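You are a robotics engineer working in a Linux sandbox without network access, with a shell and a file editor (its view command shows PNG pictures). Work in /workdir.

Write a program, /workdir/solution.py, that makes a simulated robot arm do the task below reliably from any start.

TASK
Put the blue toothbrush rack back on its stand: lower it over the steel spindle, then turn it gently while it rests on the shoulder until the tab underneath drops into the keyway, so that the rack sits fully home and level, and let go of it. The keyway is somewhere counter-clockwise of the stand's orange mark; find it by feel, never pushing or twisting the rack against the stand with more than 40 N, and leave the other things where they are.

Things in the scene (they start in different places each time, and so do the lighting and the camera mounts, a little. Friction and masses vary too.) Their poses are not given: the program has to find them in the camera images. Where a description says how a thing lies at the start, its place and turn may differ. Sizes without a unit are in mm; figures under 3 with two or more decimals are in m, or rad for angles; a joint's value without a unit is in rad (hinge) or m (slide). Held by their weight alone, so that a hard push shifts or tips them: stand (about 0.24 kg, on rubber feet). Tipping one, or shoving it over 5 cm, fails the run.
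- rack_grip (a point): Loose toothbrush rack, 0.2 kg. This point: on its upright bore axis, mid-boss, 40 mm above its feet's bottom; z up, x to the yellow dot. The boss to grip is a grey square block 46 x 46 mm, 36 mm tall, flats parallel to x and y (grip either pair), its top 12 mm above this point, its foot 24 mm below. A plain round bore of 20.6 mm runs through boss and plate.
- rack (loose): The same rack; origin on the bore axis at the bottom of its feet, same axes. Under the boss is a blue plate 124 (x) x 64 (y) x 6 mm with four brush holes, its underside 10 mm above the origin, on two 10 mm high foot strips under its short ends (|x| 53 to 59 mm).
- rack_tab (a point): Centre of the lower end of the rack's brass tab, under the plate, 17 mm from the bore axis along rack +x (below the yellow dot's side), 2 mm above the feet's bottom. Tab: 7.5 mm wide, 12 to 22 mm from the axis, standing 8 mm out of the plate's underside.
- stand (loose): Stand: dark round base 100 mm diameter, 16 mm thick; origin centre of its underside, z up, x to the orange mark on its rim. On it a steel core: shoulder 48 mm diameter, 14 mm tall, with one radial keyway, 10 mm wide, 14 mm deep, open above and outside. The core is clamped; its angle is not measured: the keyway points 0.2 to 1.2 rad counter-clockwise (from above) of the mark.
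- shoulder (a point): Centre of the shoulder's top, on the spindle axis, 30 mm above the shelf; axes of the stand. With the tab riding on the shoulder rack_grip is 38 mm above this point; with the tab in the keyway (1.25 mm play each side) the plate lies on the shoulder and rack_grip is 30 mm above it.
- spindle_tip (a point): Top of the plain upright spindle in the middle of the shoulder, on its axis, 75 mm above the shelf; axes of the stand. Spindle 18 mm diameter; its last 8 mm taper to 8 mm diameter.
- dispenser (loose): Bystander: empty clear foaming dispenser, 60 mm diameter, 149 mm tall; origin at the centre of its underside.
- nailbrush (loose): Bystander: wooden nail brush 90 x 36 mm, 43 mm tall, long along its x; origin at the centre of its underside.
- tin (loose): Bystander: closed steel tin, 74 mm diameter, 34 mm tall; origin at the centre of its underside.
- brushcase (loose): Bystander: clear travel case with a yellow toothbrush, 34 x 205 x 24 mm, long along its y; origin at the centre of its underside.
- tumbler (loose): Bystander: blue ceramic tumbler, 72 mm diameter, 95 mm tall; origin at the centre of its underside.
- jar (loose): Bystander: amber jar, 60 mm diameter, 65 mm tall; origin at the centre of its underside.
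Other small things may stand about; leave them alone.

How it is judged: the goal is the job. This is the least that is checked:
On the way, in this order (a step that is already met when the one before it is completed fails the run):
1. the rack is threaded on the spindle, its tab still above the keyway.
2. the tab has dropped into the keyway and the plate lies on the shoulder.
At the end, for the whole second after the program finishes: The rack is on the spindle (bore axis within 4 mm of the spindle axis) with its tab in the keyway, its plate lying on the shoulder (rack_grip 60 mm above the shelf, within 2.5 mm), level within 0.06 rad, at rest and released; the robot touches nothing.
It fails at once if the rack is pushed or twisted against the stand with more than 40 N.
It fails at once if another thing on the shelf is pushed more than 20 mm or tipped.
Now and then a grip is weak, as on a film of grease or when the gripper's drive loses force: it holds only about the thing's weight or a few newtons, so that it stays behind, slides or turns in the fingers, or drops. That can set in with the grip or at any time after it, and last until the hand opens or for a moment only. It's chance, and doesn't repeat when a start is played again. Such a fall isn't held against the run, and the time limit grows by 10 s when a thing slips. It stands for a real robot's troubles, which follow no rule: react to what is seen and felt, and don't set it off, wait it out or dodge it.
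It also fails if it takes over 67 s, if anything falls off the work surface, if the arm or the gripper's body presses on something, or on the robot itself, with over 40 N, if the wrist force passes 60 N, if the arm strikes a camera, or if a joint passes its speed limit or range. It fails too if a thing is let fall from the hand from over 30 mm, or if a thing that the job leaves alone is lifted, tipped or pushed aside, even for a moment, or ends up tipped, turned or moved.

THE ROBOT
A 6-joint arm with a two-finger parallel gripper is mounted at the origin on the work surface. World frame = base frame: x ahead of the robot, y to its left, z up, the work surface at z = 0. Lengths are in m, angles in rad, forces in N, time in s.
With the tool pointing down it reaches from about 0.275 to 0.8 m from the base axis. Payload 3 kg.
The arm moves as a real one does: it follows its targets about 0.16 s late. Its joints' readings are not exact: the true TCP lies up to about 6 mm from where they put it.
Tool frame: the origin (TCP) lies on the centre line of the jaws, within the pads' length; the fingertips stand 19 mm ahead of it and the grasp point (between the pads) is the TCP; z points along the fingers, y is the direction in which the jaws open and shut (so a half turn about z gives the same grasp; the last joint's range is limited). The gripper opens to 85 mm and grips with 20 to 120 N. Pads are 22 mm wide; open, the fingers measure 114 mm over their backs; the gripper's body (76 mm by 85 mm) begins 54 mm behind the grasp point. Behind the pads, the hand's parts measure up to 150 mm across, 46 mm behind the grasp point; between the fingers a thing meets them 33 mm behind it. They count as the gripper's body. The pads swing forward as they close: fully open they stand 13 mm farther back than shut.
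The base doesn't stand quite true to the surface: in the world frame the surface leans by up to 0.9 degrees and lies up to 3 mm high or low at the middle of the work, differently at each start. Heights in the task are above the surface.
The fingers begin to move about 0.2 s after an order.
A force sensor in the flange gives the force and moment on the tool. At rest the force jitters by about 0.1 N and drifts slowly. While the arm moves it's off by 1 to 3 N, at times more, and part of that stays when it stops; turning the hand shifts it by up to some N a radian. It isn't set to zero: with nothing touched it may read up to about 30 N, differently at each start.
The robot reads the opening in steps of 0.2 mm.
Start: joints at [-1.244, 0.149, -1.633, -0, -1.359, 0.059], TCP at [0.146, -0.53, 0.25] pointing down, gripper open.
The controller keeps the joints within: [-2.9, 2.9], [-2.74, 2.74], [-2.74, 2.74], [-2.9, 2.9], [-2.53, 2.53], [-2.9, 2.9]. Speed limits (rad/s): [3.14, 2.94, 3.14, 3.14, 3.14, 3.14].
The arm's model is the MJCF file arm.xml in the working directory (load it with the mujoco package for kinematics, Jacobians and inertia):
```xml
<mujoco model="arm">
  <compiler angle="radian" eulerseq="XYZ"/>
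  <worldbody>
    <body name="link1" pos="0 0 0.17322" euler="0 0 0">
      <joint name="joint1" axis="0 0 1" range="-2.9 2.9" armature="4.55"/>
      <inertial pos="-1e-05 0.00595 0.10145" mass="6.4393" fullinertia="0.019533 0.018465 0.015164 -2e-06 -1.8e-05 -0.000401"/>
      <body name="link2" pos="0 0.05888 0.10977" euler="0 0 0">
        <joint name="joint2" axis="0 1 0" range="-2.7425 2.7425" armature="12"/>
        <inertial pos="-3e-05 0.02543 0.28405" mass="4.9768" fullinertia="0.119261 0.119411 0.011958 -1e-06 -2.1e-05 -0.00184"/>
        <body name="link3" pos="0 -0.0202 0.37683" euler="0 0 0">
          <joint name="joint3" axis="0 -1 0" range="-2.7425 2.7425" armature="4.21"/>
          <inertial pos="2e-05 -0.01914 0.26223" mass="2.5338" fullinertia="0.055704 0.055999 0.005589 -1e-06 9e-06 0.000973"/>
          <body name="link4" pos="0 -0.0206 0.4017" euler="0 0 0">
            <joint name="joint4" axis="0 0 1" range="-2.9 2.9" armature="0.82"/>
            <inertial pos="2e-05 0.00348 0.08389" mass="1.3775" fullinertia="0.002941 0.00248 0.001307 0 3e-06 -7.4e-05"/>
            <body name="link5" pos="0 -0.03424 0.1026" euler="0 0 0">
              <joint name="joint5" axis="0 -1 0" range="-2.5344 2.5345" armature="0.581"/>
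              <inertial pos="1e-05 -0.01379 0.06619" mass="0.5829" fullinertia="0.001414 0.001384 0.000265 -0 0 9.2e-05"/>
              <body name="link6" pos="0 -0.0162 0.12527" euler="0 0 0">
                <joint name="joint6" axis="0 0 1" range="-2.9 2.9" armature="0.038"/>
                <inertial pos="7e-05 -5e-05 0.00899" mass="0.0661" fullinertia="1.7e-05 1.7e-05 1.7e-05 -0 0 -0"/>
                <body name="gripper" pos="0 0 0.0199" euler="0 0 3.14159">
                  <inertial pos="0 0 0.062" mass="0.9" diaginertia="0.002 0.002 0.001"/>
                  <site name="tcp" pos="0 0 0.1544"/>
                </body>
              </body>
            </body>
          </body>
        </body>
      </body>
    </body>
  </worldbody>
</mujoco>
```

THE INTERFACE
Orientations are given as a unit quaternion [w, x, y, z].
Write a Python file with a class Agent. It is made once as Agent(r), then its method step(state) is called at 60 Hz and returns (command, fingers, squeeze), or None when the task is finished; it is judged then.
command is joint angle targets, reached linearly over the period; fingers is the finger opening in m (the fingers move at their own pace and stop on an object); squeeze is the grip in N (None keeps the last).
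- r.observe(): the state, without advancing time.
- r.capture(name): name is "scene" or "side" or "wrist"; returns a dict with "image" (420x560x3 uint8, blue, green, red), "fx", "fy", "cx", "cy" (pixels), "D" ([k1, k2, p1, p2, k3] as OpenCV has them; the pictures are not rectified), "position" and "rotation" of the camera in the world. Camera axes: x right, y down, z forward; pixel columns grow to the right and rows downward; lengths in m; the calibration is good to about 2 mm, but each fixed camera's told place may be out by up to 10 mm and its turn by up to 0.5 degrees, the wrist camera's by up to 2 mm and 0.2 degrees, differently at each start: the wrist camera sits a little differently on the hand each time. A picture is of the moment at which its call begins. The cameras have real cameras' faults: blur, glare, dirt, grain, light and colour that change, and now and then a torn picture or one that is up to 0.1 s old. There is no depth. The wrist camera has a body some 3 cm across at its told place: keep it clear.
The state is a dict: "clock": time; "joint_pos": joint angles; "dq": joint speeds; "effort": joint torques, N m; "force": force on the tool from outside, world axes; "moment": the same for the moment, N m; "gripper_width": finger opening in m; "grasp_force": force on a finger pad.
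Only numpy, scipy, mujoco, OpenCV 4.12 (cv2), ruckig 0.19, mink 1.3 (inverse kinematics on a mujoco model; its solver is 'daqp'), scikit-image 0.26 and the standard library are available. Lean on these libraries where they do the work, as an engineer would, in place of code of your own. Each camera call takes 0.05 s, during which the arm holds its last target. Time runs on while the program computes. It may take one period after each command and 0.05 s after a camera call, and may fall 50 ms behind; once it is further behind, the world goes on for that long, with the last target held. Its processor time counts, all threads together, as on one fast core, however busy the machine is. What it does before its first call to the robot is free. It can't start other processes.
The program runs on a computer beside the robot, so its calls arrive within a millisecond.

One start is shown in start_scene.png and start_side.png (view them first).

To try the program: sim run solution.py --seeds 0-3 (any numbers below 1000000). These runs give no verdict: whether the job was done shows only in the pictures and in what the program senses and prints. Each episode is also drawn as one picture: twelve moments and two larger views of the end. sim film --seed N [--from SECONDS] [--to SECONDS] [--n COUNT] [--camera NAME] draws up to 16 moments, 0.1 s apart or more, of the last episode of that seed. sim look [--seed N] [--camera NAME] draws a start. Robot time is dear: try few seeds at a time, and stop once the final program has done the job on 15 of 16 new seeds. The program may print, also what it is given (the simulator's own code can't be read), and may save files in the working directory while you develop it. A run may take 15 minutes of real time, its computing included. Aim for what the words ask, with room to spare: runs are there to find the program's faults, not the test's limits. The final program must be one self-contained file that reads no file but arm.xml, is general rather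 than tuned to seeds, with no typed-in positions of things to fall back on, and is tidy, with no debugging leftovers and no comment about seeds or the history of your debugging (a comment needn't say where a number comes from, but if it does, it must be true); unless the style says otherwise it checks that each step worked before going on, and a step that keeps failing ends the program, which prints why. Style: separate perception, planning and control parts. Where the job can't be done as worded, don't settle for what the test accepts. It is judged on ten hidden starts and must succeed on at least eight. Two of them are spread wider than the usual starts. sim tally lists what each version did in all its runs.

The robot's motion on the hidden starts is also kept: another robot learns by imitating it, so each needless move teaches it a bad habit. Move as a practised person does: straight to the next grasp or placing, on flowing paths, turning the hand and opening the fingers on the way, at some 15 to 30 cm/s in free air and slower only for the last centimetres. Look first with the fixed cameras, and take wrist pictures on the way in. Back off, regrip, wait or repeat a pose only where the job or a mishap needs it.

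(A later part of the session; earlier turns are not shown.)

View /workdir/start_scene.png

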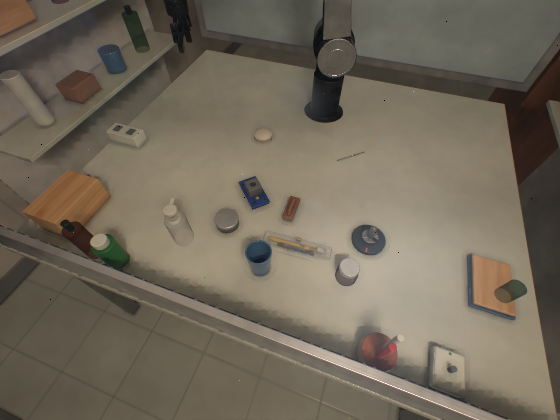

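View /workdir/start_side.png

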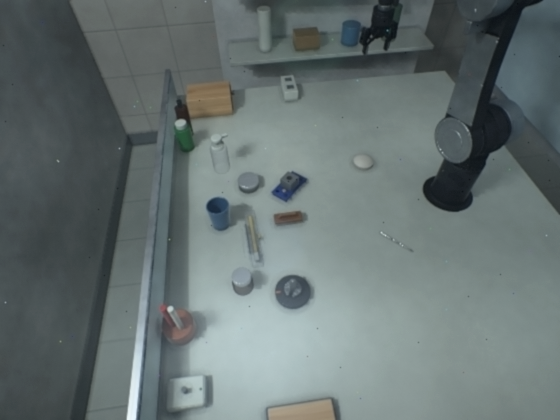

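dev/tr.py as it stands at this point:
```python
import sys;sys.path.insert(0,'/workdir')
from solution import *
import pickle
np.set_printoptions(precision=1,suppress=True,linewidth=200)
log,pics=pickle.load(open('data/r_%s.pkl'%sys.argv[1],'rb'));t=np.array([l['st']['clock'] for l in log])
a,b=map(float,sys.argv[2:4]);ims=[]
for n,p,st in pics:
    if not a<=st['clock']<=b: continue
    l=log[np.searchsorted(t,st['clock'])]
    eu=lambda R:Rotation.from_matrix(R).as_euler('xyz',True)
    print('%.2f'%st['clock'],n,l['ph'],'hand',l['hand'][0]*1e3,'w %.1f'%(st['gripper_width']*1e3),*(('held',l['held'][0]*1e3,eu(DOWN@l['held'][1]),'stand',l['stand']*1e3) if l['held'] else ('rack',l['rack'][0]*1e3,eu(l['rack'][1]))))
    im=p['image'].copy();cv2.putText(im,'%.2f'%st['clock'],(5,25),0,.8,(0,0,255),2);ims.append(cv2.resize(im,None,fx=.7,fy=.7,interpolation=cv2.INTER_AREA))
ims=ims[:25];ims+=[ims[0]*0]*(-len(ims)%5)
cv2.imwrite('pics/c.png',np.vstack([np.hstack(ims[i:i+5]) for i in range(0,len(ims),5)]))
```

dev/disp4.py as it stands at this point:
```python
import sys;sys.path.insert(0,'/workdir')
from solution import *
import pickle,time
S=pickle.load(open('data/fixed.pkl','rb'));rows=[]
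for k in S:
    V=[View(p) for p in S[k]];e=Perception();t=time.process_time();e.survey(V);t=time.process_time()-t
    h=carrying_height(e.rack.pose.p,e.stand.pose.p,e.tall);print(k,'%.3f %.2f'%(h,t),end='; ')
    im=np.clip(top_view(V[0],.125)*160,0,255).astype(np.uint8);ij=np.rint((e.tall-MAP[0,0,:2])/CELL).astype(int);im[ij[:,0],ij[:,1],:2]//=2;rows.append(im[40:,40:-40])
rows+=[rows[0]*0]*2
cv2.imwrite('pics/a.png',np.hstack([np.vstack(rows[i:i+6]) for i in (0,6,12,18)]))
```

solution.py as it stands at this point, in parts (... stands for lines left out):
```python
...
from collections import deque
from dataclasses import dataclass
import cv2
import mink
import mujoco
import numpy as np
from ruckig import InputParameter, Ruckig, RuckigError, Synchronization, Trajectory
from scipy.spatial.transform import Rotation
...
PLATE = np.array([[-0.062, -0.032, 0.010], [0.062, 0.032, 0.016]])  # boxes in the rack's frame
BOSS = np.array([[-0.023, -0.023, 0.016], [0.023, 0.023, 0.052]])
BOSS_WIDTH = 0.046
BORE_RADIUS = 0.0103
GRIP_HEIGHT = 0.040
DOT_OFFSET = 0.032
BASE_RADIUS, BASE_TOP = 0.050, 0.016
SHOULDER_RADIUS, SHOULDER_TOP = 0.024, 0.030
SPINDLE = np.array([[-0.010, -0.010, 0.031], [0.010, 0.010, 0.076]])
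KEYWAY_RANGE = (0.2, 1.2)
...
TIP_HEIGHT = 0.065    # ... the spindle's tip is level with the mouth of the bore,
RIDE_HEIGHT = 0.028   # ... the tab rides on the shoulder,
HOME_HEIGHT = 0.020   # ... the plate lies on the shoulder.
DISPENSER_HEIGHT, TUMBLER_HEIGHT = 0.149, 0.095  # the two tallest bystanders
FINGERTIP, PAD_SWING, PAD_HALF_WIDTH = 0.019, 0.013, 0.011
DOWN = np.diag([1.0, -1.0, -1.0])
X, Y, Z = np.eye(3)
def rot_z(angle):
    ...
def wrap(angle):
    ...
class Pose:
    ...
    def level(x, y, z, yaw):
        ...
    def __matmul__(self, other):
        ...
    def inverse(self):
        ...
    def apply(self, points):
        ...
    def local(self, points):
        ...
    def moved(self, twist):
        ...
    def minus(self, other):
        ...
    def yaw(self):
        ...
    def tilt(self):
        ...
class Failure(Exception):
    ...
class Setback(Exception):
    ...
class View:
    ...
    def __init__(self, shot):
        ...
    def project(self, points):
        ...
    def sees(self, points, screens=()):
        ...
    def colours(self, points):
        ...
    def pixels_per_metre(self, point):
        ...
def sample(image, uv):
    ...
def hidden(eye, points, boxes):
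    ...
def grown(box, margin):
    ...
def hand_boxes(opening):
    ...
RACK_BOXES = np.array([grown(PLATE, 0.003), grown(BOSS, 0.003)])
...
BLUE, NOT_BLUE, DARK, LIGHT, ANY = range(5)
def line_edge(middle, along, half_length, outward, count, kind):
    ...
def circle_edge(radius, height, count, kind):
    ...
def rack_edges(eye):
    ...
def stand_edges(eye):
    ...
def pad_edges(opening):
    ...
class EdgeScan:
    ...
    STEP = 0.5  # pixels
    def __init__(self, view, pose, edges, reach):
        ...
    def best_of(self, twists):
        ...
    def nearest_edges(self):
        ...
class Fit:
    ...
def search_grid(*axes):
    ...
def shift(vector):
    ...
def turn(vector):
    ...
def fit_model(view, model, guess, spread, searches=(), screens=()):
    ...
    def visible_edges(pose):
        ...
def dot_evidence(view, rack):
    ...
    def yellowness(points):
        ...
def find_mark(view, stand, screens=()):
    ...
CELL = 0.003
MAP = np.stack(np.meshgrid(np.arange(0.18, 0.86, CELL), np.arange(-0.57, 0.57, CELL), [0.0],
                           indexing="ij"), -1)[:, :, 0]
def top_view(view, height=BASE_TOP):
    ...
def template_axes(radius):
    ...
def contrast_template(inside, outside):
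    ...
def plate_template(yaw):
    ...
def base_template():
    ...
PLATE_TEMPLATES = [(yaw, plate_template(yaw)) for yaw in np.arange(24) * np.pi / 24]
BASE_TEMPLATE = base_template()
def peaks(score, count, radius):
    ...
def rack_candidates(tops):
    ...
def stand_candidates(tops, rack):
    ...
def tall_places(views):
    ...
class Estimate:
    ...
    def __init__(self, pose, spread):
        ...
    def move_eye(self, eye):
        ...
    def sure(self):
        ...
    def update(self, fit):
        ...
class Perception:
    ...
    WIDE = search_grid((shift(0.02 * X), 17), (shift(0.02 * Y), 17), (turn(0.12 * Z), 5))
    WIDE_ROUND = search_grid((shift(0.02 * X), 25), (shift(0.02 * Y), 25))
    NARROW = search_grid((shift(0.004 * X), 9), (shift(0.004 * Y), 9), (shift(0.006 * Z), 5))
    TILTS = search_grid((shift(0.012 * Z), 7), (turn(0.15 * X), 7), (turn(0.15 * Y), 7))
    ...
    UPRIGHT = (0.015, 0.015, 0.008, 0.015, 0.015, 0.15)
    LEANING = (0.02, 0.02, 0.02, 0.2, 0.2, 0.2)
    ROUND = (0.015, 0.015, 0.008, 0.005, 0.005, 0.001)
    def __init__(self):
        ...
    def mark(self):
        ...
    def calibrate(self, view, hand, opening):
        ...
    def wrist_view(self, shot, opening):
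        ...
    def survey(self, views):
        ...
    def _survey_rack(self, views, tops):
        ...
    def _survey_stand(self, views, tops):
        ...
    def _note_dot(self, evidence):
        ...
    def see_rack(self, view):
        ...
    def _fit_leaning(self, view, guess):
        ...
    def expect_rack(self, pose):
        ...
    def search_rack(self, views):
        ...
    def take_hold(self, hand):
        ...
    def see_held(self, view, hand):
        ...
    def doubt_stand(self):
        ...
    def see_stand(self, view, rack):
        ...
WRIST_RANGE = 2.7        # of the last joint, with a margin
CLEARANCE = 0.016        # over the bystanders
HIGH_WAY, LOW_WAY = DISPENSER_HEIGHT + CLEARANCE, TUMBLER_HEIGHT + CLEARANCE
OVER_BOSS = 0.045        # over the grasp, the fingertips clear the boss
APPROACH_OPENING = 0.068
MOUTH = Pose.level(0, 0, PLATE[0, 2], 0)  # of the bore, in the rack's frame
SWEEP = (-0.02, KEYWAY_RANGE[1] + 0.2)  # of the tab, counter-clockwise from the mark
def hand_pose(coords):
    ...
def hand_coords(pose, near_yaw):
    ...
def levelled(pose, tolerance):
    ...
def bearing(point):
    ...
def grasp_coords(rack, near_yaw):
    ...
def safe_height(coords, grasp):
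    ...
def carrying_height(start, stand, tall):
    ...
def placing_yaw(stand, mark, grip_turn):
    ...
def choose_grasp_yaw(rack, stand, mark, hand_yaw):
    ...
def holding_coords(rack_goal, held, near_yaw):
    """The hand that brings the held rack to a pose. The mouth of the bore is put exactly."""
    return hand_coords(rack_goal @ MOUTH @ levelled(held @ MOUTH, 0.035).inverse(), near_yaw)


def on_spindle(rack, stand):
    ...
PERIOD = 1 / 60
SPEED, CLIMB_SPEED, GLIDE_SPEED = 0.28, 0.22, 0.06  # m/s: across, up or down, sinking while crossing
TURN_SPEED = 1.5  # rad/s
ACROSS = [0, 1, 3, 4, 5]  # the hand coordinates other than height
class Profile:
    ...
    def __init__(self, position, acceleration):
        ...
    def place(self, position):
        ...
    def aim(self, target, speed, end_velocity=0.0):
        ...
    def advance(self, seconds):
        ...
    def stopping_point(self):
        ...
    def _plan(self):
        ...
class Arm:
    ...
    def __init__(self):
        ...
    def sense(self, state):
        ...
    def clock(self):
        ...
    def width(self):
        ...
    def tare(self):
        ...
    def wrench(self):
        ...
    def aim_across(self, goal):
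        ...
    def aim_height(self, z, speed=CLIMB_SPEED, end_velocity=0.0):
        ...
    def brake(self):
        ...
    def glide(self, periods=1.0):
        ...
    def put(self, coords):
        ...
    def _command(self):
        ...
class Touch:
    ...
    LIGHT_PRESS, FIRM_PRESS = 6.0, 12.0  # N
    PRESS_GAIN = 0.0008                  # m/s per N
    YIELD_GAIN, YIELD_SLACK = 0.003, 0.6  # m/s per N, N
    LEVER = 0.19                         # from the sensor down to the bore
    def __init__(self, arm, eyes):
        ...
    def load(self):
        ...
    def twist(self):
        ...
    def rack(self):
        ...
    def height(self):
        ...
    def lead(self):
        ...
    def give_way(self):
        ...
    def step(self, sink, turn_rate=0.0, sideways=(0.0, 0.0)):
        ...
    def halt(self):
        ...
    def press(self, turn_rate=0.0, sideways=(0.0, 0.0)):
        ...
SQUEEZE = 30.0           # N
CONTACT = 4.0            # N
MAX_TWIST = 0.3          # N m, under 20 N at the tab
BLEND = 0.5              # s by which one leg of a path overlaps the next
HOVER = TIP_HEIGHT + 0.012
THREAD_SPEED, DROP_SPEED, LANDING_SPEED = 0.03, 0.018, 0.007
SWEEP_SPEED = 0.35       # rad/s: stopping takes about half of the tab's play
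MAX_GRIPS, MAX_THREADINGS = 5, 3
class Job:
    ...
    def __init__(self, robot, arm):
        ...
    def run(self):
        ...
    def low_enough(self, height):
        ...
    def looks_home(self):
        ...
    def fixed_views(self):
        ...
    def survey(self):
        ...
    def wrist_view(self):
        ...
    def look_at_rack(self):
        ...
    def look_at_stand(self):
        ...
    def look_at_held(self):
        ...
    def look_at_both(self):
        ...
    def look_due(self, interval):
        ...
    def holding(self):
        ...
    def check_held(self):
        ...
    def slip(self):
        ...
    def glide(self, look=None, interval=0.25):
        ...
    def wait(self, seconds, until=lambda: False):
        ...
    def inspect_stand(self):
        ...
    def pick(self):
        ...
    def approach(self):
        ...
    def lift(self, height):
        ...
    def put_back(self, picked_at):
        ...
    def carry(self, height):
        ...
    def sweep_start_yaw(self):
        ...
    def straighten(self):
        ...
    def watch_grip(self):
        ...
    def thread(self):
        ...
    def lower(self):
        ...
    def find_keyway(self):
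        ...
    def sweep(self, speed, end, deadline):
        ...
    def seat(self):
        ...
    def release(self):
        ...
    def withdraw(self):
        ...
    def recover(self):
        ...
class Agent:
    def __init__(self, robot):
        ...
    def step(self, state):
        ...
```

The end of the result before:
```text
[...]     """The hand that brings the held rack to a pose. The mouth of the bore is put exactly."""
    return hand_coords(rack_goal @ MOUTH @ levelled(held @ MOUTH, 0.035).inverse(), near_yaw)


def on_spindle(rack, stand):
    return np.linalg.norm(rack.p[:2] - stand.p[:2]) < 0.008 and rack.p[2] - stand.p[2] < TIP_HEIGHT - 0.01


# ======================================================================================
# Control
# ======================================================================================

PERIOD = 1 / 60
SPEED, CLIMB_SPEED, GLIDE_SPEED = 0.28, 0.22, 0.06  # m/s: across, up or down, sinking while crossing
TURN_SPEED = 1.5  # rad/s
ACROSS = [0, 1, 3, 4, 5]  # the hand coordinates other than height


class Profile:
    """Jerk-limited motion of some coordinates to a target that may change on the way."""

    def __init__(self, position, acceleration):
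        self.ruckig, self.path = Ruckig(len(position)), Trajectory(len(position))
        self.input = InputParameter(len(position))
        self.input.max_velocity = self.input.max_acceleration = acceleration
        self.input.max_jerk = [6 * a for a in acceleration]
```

```bash
cd /workdir; python dev/tr.py e96e5 4.2 8.2; sed -i 's/levelled(held @ MOUTH, 0.035)/levelled(held @ MOUTH, 0.03)/' solution.py; sim run solution.py --seeds 100-107 | sed "s/(forces smoothed.*limit)//" | grep -v printed:
```

```text
4.38 wrist approach hand [611.1 268.6 118.7] w 68.1 rack [608.7 265.6  -4. ] [-0.1  1.  -3.2]
5.53 wrist lift hand [607.4 265.6  39.3] w 45.6 held [ 2.3  0.3 41.1] [-0.5  0.6 90. ] stand [472.3 -53.   -2.7]
5.75 wrist lift hand [606.3 264.3  78.4] w 37.6 held [ 2.3  0.3 41.1] [-0.5  0.6 90. ] stand [472.3 -53.   -2.7]
6.47 wrist recover hand [608.8 265.5 181. ] w 65.4 rack [604.5 261.6  -4.3] [-0.3  1.2 -3.2]
6.53 wrist recover hand [608.8 265.5 181.2] w 67.9 rack [604.5 261.6  -4.2] [-0.4  1.2 -3.2]
6.82 wrist approach hand [609.3 265.5 183. ] w 67.9 rack [604.5 261.6  -4.2] [-0.3  1.2 -3.2]
7.10 wrist approach hand [607.4 262.7 159.2] w 68.1 rack [604.5 261.7  -4.1] [-0.3  1.2 -3.2]
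seed 100: ran (15.15 s, 0.05 s of it while the program computed)
  peaks : {'wrist_N': 12.68, 'joint_speed': 0.26}
    The rack is home after 13.8 s
seed 101: ran (12.5 s, 0.05 s of it while the program computed)
  peaks : {'wrist_N': 18.21, 'joint_speed': 0.26}
    The rack is home after 11.2 s
seed 102: ran (14.18 s)
  peaks : {'wrist_N': 18.46, 'joint_speed': 0.3}
    The rack is home after 12.9 s
seed 103: ran (14.03 s)
  peaks : {'wrist_N': 14.26, 'joint_speed': 0.46}
    The rack is home after 12.7 s
seed 104: ran (21.1 s)
  peaks : {'wrist_N': 17.59, 'joint_speed': 0.31}
    At 5.2 s the rack slipped out of the fingers
    At 7.9 s the rack slipped out of the fingers
    The rack is home after 19.8 s
seed 105: ran (14.88 s, 0.05 s of it while the program computed)
  peaks : {'wrist_N': 15.62, 'joint_speed': 0.24}
    The rack is home after 13.6 s
seed 106: ran (13.42 s, 0.05 s of it while the program computed)
  peaks : {'wrist_N': 11.77, 'joint_speed': 0.52}
    The rack is home after 12.1 s
seed 107: ran (16.35 s)
  peaks : {'wrist_N': 17.86, 'joint_speed': 0.29}
    The rack is home after 15.1 s
seed 100 drawn, picture: /workdir/pics/film_66_100.png
seed 101 drawn, picture: /workdir/pics/film_66_101.png
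seed 102 drawn, picture: /workdir/pics/film_66_102.png
seed 103 drawn, picture: /workdir/pics/film_66_103.png
seed 104 drawn, picture: /workdir/pics/film_66_104.png
seed 105 drawn, picture: /workdir/pics/film_66_105.png
seed 106 drawn, picture: /workdir/pics/film_66_106.png
seed 107 drawn, picture: /workdir/pics/film_66_107.png
8 run
```

View /workdir/pics/film_66_104.png

```bash
cd /workdir; sim run solution.py --seeds 108-115 | sed "s/(forces smoothed.*limit)//" | grep -v printed:; python - <<'E'
import cv2,glob,numpy as np
ims=[]
for s in range(100,116):
    f=sorted(glob.glob('pics/film_*_%d.png'%s))
    if not f: continue
    im=cv2.imread(f[-1]);w=im[675+110:675+350,150:450].copy();sd=im[675+70:675+310,760:1060]
    cv2.putText(w,str(s),(5,20),0,.7,(0,0,255),2);ims.append(np.hstack([w,sd]))
ims+=[ims[0]*0]*(-len(ims)%3)
cv2.imwrite('pics/a.png',np.vstack([np.hstack(ims[i:i+3]) for i in range(0,len(ims),3)]))
E
```

View /workdir/pics/a.png

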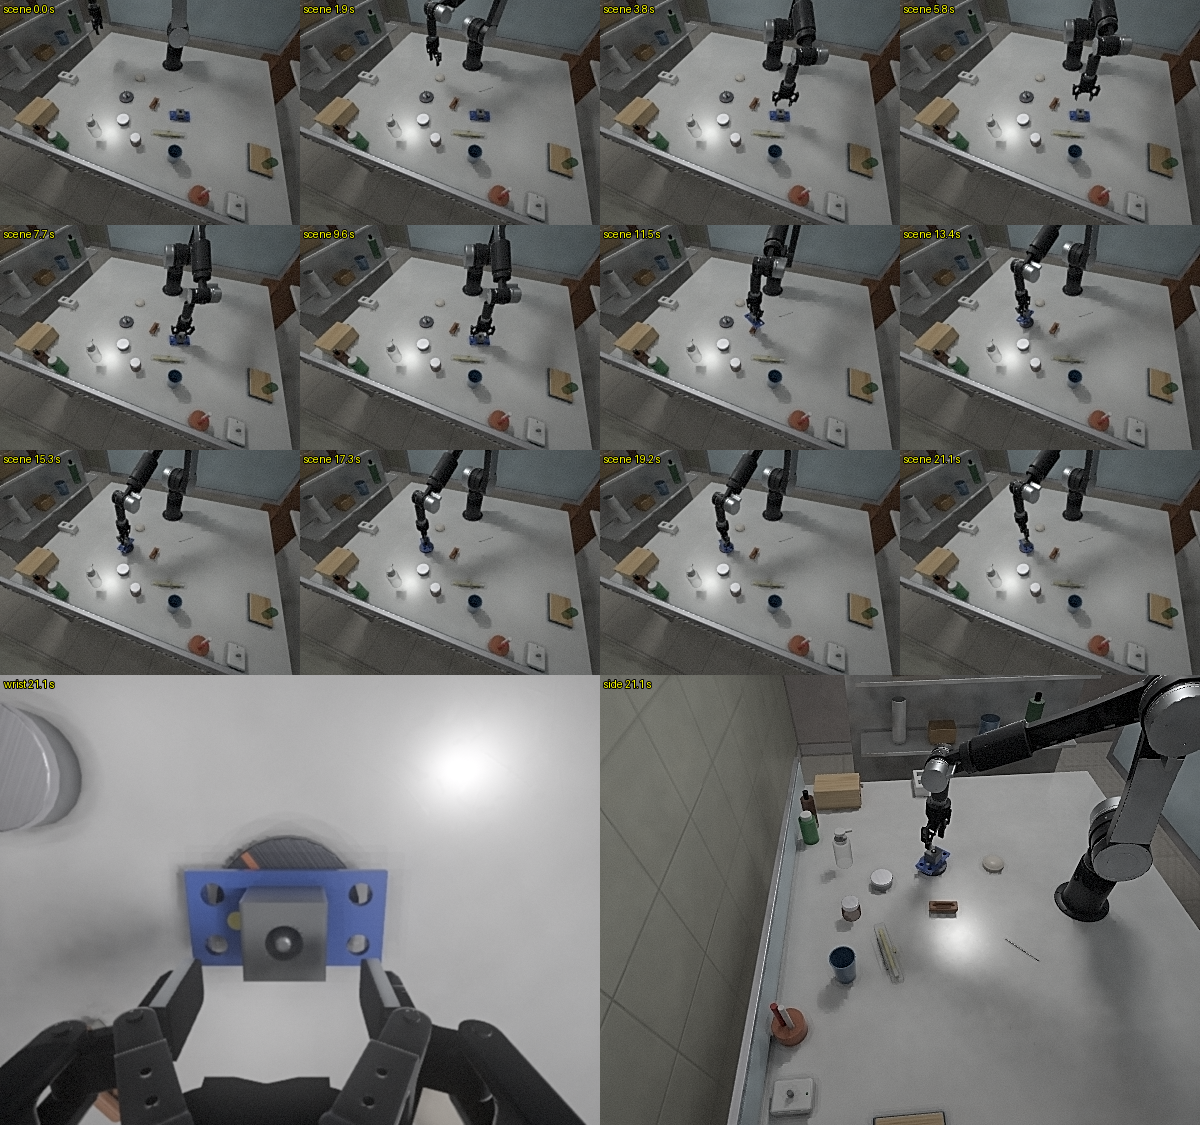

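```text
seed 108: ran (14.95 s)
  peaks : {'wrist_N': 14.61, 'joint_speed': 0.3}
    The rack is home after 13.7 s
seed 109: ran (15.83 s)
  peaks : {'wrist_N': 18.57, 'joint_speed': 0.52}
    The rack is home after 14.5 s
seed 110: ran (14.0 s)
  peaks : {'wrist_N': 14.15, 'joint_speed': 0.35}
    The rack is home after 12.7 s
seed 111: ran (18.25 s)
  peaks : {'wrist_N': 14.59, 'joint_speed': 0.26}
    At 5.0 s the rack slipped out of the fingers
    At 15.5 s the rack slid in the fingers on the stand
    The rack is home after 16.9 s
seed 112: ran (17.68 s)
  peaks : {'wrist_N': 14.54, 'joint_speed': 0.35}
    At 15.1 s the rack slid in the fingers on the stand
    The rack is home after 16.4 s
seed 113: ran (14.75 s)
  peaks : {'wrist_N': 18.54, 'joint_speed': 0.58}
    The rack is home after 13.4 s
seed 114: ran (13.38 s, 0.07 s of it while the program computed)
  peaks : {'wrist_N': 10.82, 'joint_speed': 0.44}
    The rack is home after 12.1 s
seed 115: ran (17.58 s)
  peaks : {'wrist_N': 13.24, 'joint_speed': 0.45}
    At 3.6 s the rack slipped out of the fingers
    The rack is home after 16.3 s
seed 108 drawn, picture: /workdir/pics/film_74_108.png
seed 109 drawn, picture: /workdir/pics/film_74_109.png
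seed 110 drawn, picture: /workdir/pics/film_74_110.png
seed 111 drawn, picture: /workdir/pics/film_74_111.png
seed 112 drawn, picture: /workdir/pics/film_74_112.png
seed 113 drawn, picture: /workdir/pics/film_74_113.png
seed 114 drawn, picture: /workdir/pics/film_74_114.png
seed 115 drawn, picture: /workdir/pics/film_74_115.png
8 run
```

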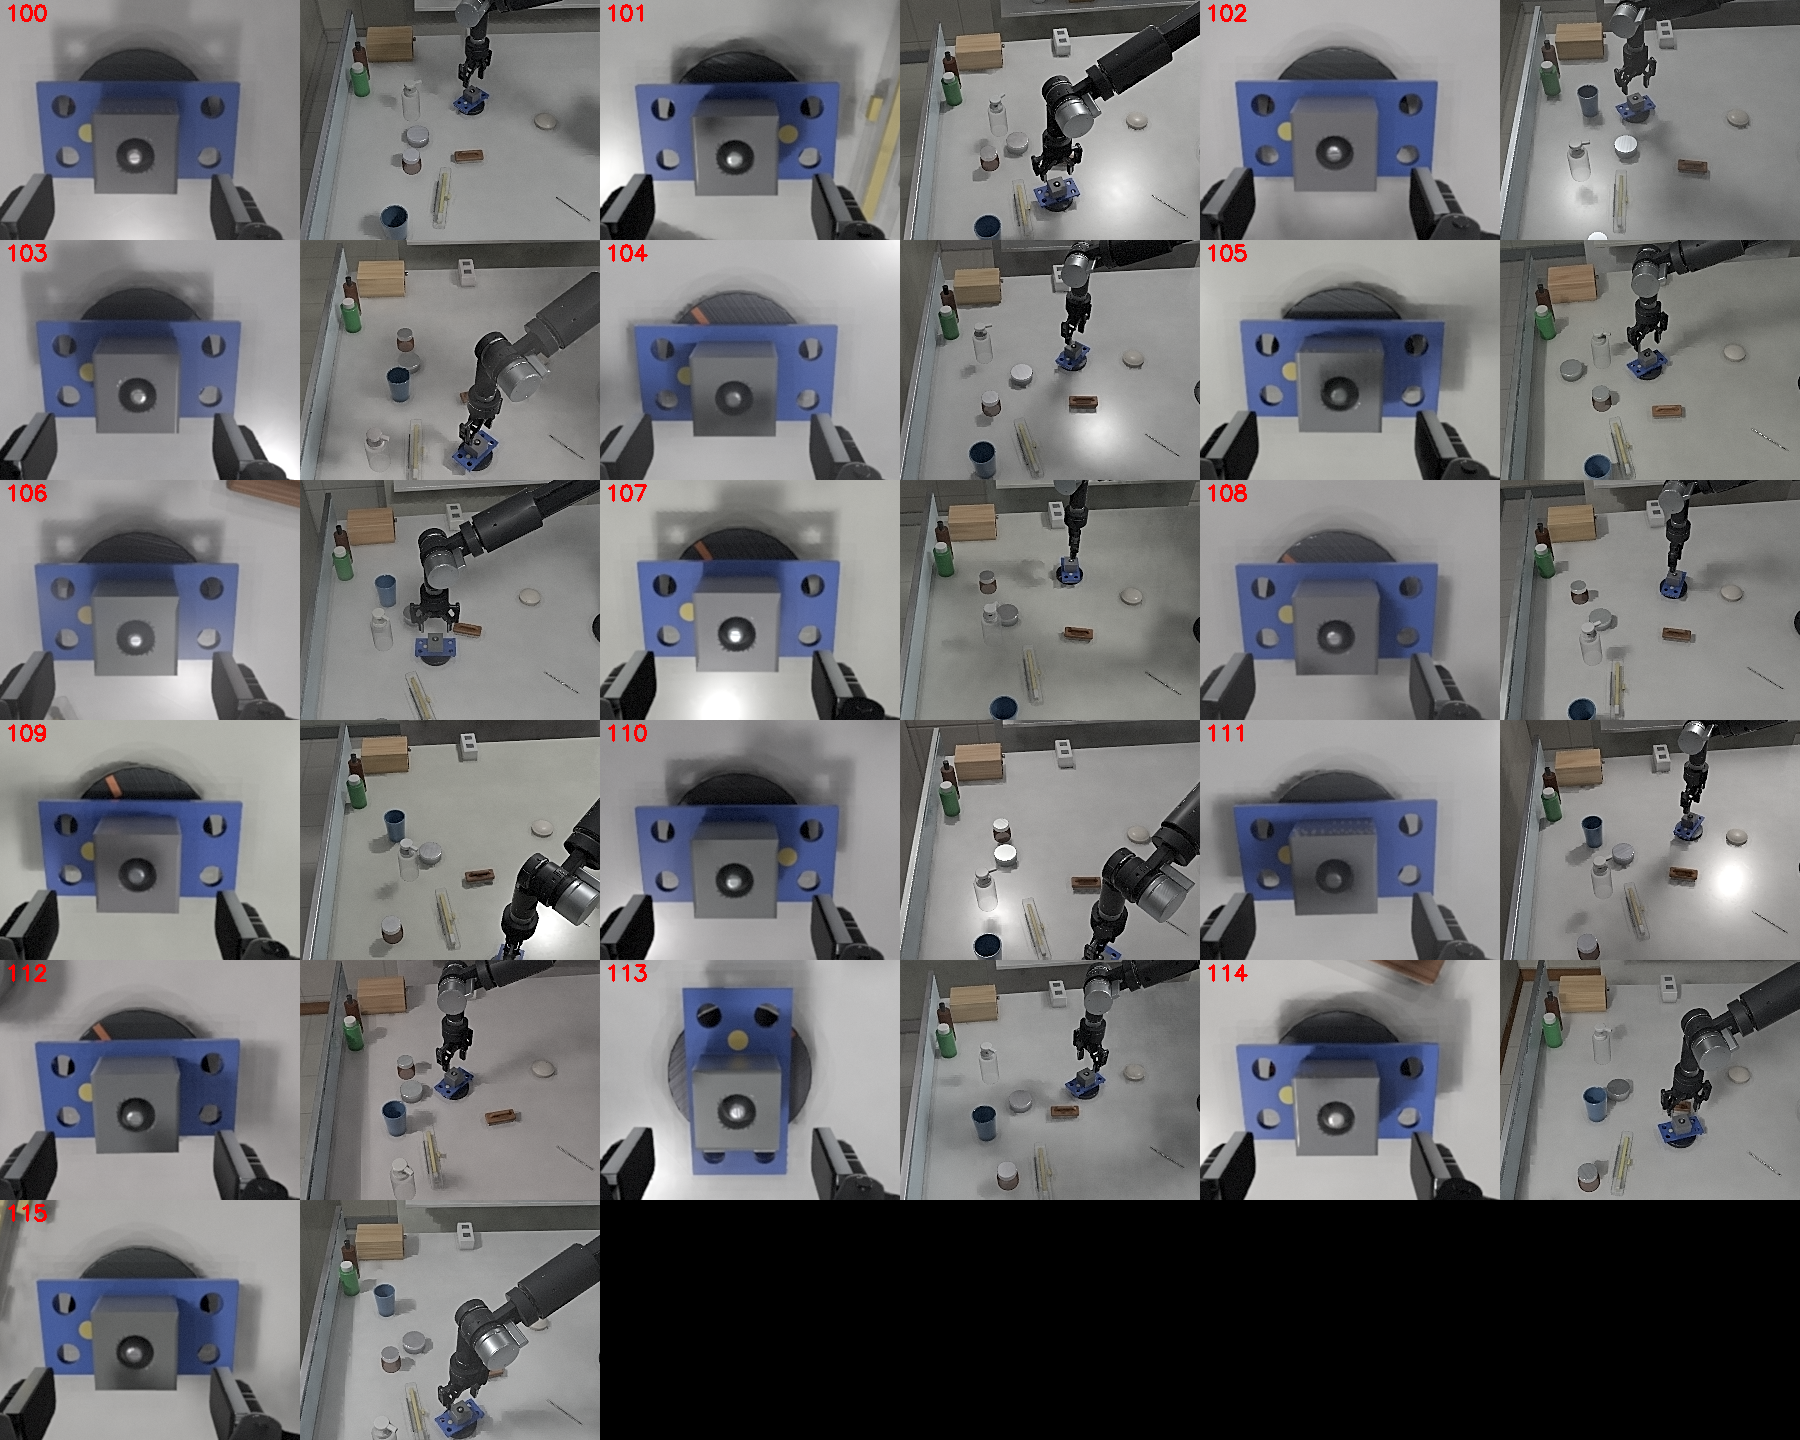

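```bash
cd /workdir; a=$(sim film --seed 111 --from 4.2 --to 7 --n 8 --camera wrist | awk '{print $2}'); b=$(sim film --seed 115 --from 2.9 --to 5.7 --n 8 --camera wrist| awk '{print $2}'); c=$(sim film --seed 112 --from 12.5 --to 16.5 --n 8 --camera wrist| awk '{print $2}'); python -c "
import cv2,numpy as np;cv2.imwrite('pics/a.png',np.vstack([cv2.imread(f) for f in '$a $b $c'.split()]))"; sim tally solution.py | tail -8; grep -n -i -E "seed|debug|todo" solution.py; rm -rf __pycache__
```

View /workdir/pics/a.png

```text
version 9, dev/logged.py: 1 runs, on seeds 10; peak wrist force 17 N, highest fall 2 mm, largest shift of a thing to be left alone 0 mm
version 10, dev/logged.py: 12 runs, on seeds 11-22; peak wrist force 19 N, highest fall 0 mm, largest shift of a thing to be left alone 0 mm
version 11, dev/logged.py: 4 runs, on seeds 11-14; peak wrist force 18 N, highest fall 90 mm, largest shift of a thing to be left alone 2 mm
version 12, dev/logged.py: 1 runs, on seeds 16; peak wrist force 20 N, highest fall 0 mm, largest shift of a thing to be left alone 0 mm
version 13, dev/logged.py: 1 runs, on seeds 20; peak wrist force 18 N, highest fall 0 mm, largest shift of a thing to be left alone 0 mm
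version 14, dev/logged.py: 4 runs, on seeds 15,17-18,22; peak wrist force 18 N, highest fall 125 mm, largest shift of a thing to be left alone 12 mm
version 15, dev/logged.py: 1 runs, on seeds 21; peak wrist force 14 N, highest fall 1 mm, largest shift of a thing to be left alone 0 mm
version 16, solution.py as it stands: 16 runs, on seeds 100-115; peak wrist force 19 N, highest fall 2 mm, largest shift of a thing to be left alone 0 mm
```

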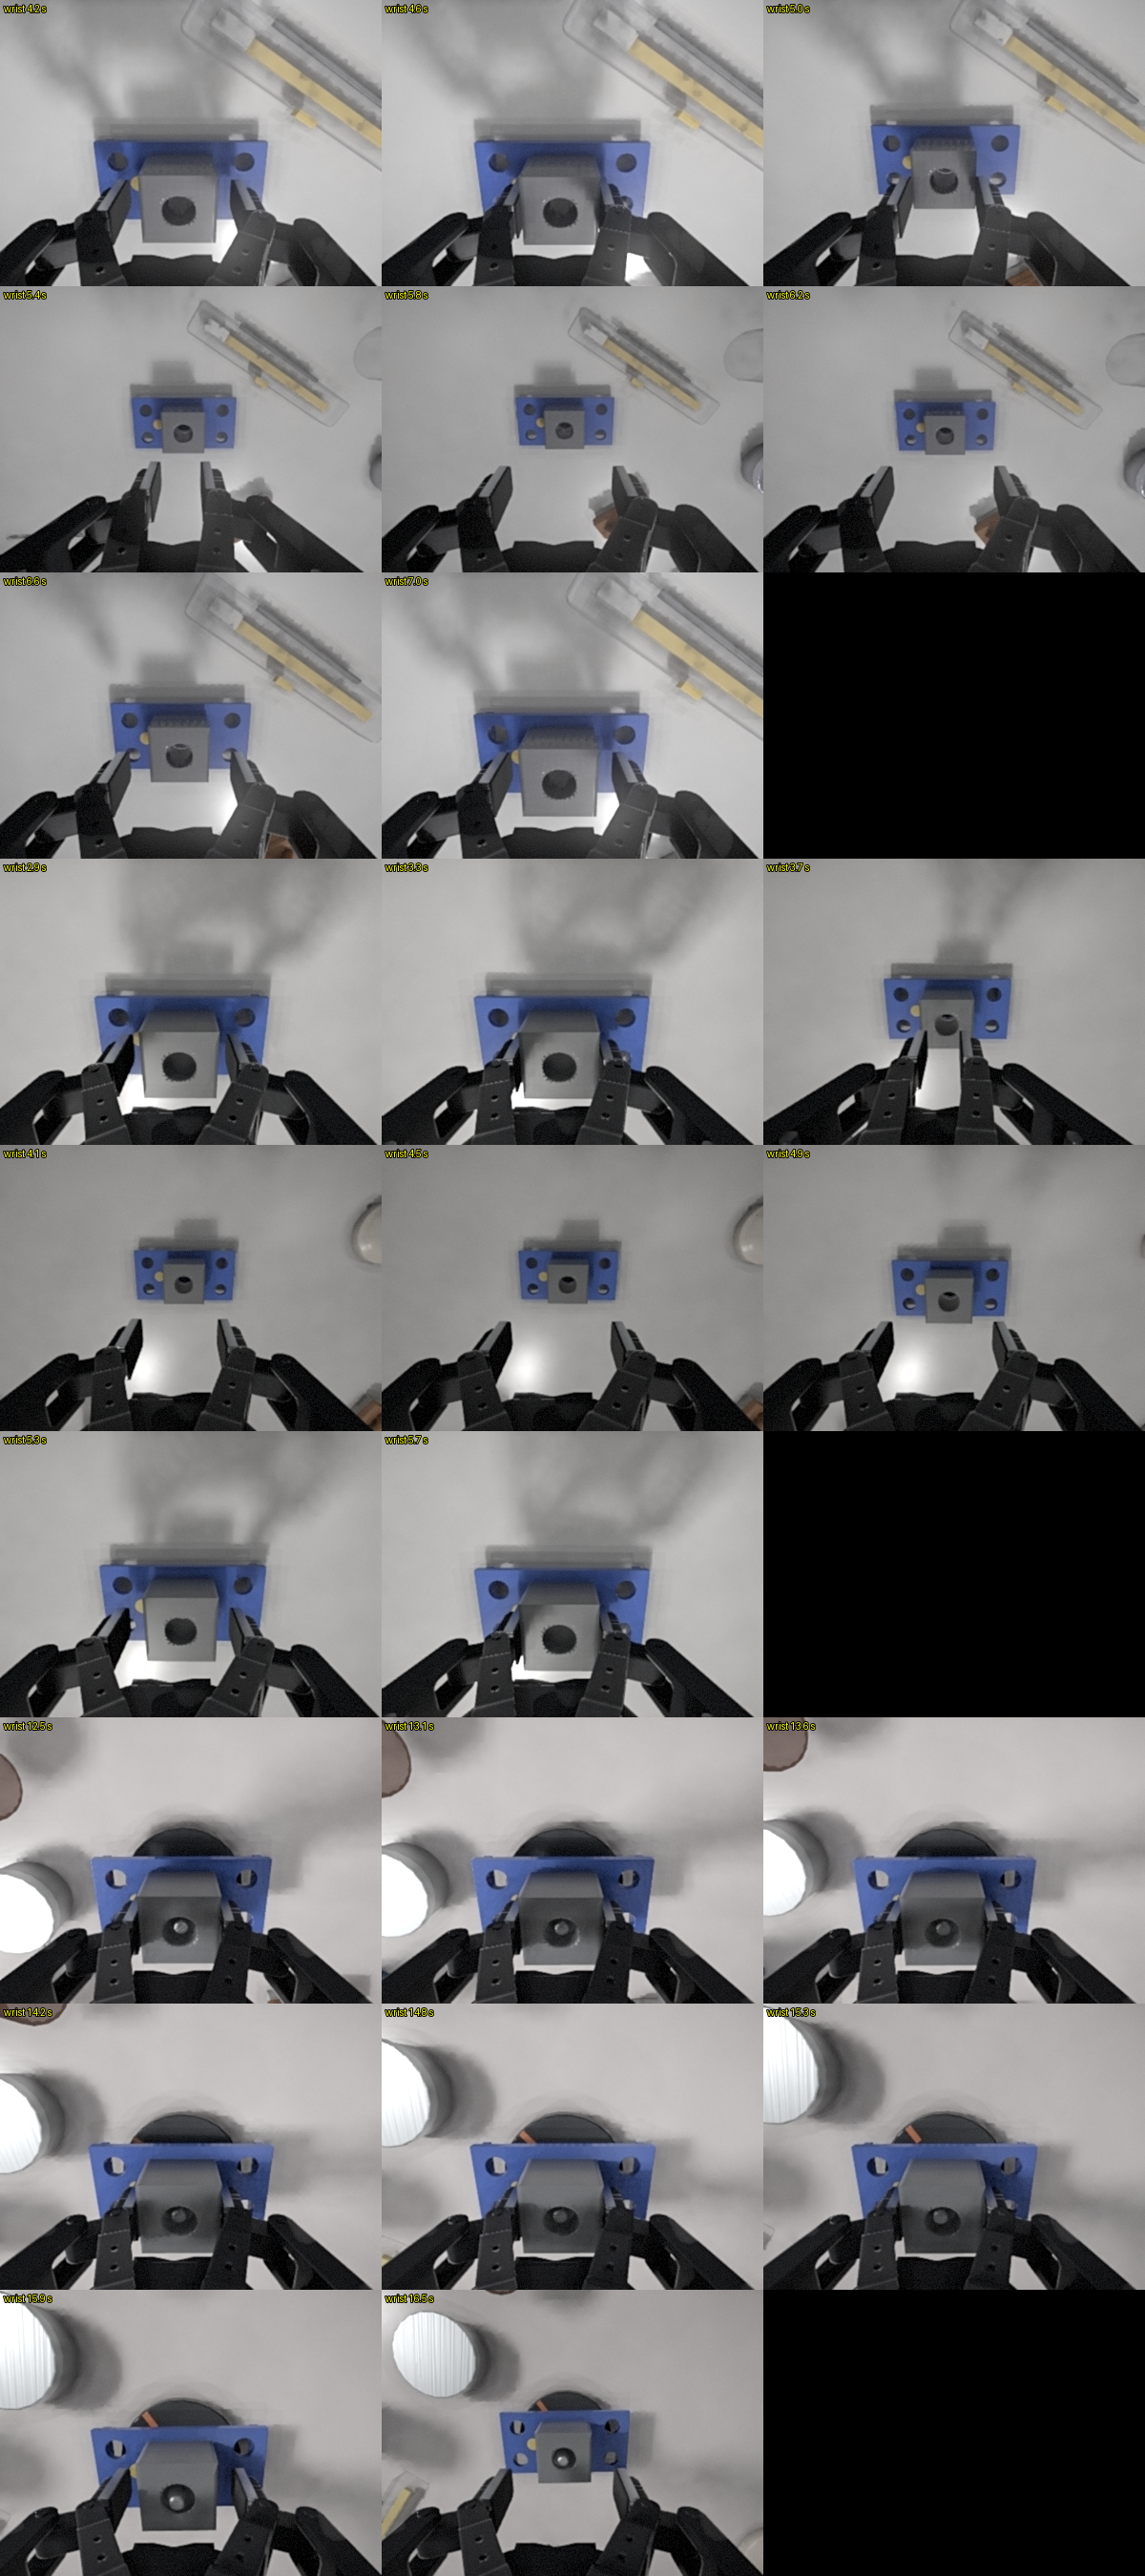

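```bash
cd /workdir; sim tally
```

```text
versions 1-4: 22 runs
version 5, dev/logged.py: 8 runs, on seeds 3-10; peak wrist force 17 N, highest fall 0 mm, largest shift of a thing to be left alone 0 mm
version 6, dev/logged.py: 1 runs, on seeds 6; peak wrist force 14 N, highest fall 0 mm, largest shift of a thing to be left alone 0 mm
version 7, dev/logged.py: 2 runs, on seeds 7-8; peak wrist force 15 N, highest fall 141 mm, largest shift of a thing to be left alone 0 mm
version 8, dev/logged.py: 1 runs, on seeds 9; peak wrist force 15 N, highest fall 25 mm, largest shift of a thing to be left alone 0 mm
version 9, dev/logged.py: 1 runs, on seeds 10; peak wrist force 17 N, highest fall 2 mm, largest shift of a thing to be left alone 0 mm
version 10, dev/logged.py: 12 runs, on seeds 11-22; peak wrist force 19 N, highest fall 0 mm, largest shift of a thing to be left alone 0 mm
version 11, dev/logged.py: 4 runs, on seeds 11-14; peak wrist force 18 N, highest fall 90 mm, largest shift of a thing to be left alone 2 mm
version 12, dev/logged.py: 1 runs, on seeds 16; peak wrist force 20 N, highest fall 0 mm, largest shift of a thing to be left alone 0 mm
version 13, dev/logged.py: 1 runs, on seeds 20; peak wrist force 18 N, highest fall 0 mm, largest shift of a thing to be left alone 0 mm
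version 14, dev/logged.py: 4 runs, on seeds 15,17-18,22; peak wrist force 18 N, highest fall 125 mm, largest shift of a thing to be left alone 12 mm
version 15, dev/logged.py: 1 runs, on seeds 21; peak wrist force 14 N, highest fall 1 mm, largest shift of a thing to be left alone 0 mm
version 16, solution.py as it stands: 16 runs, on seeds 100-115; peak wrist force 19 N, highest fall 2 mm, largest shift of a thing to be left alone 0 mm
```

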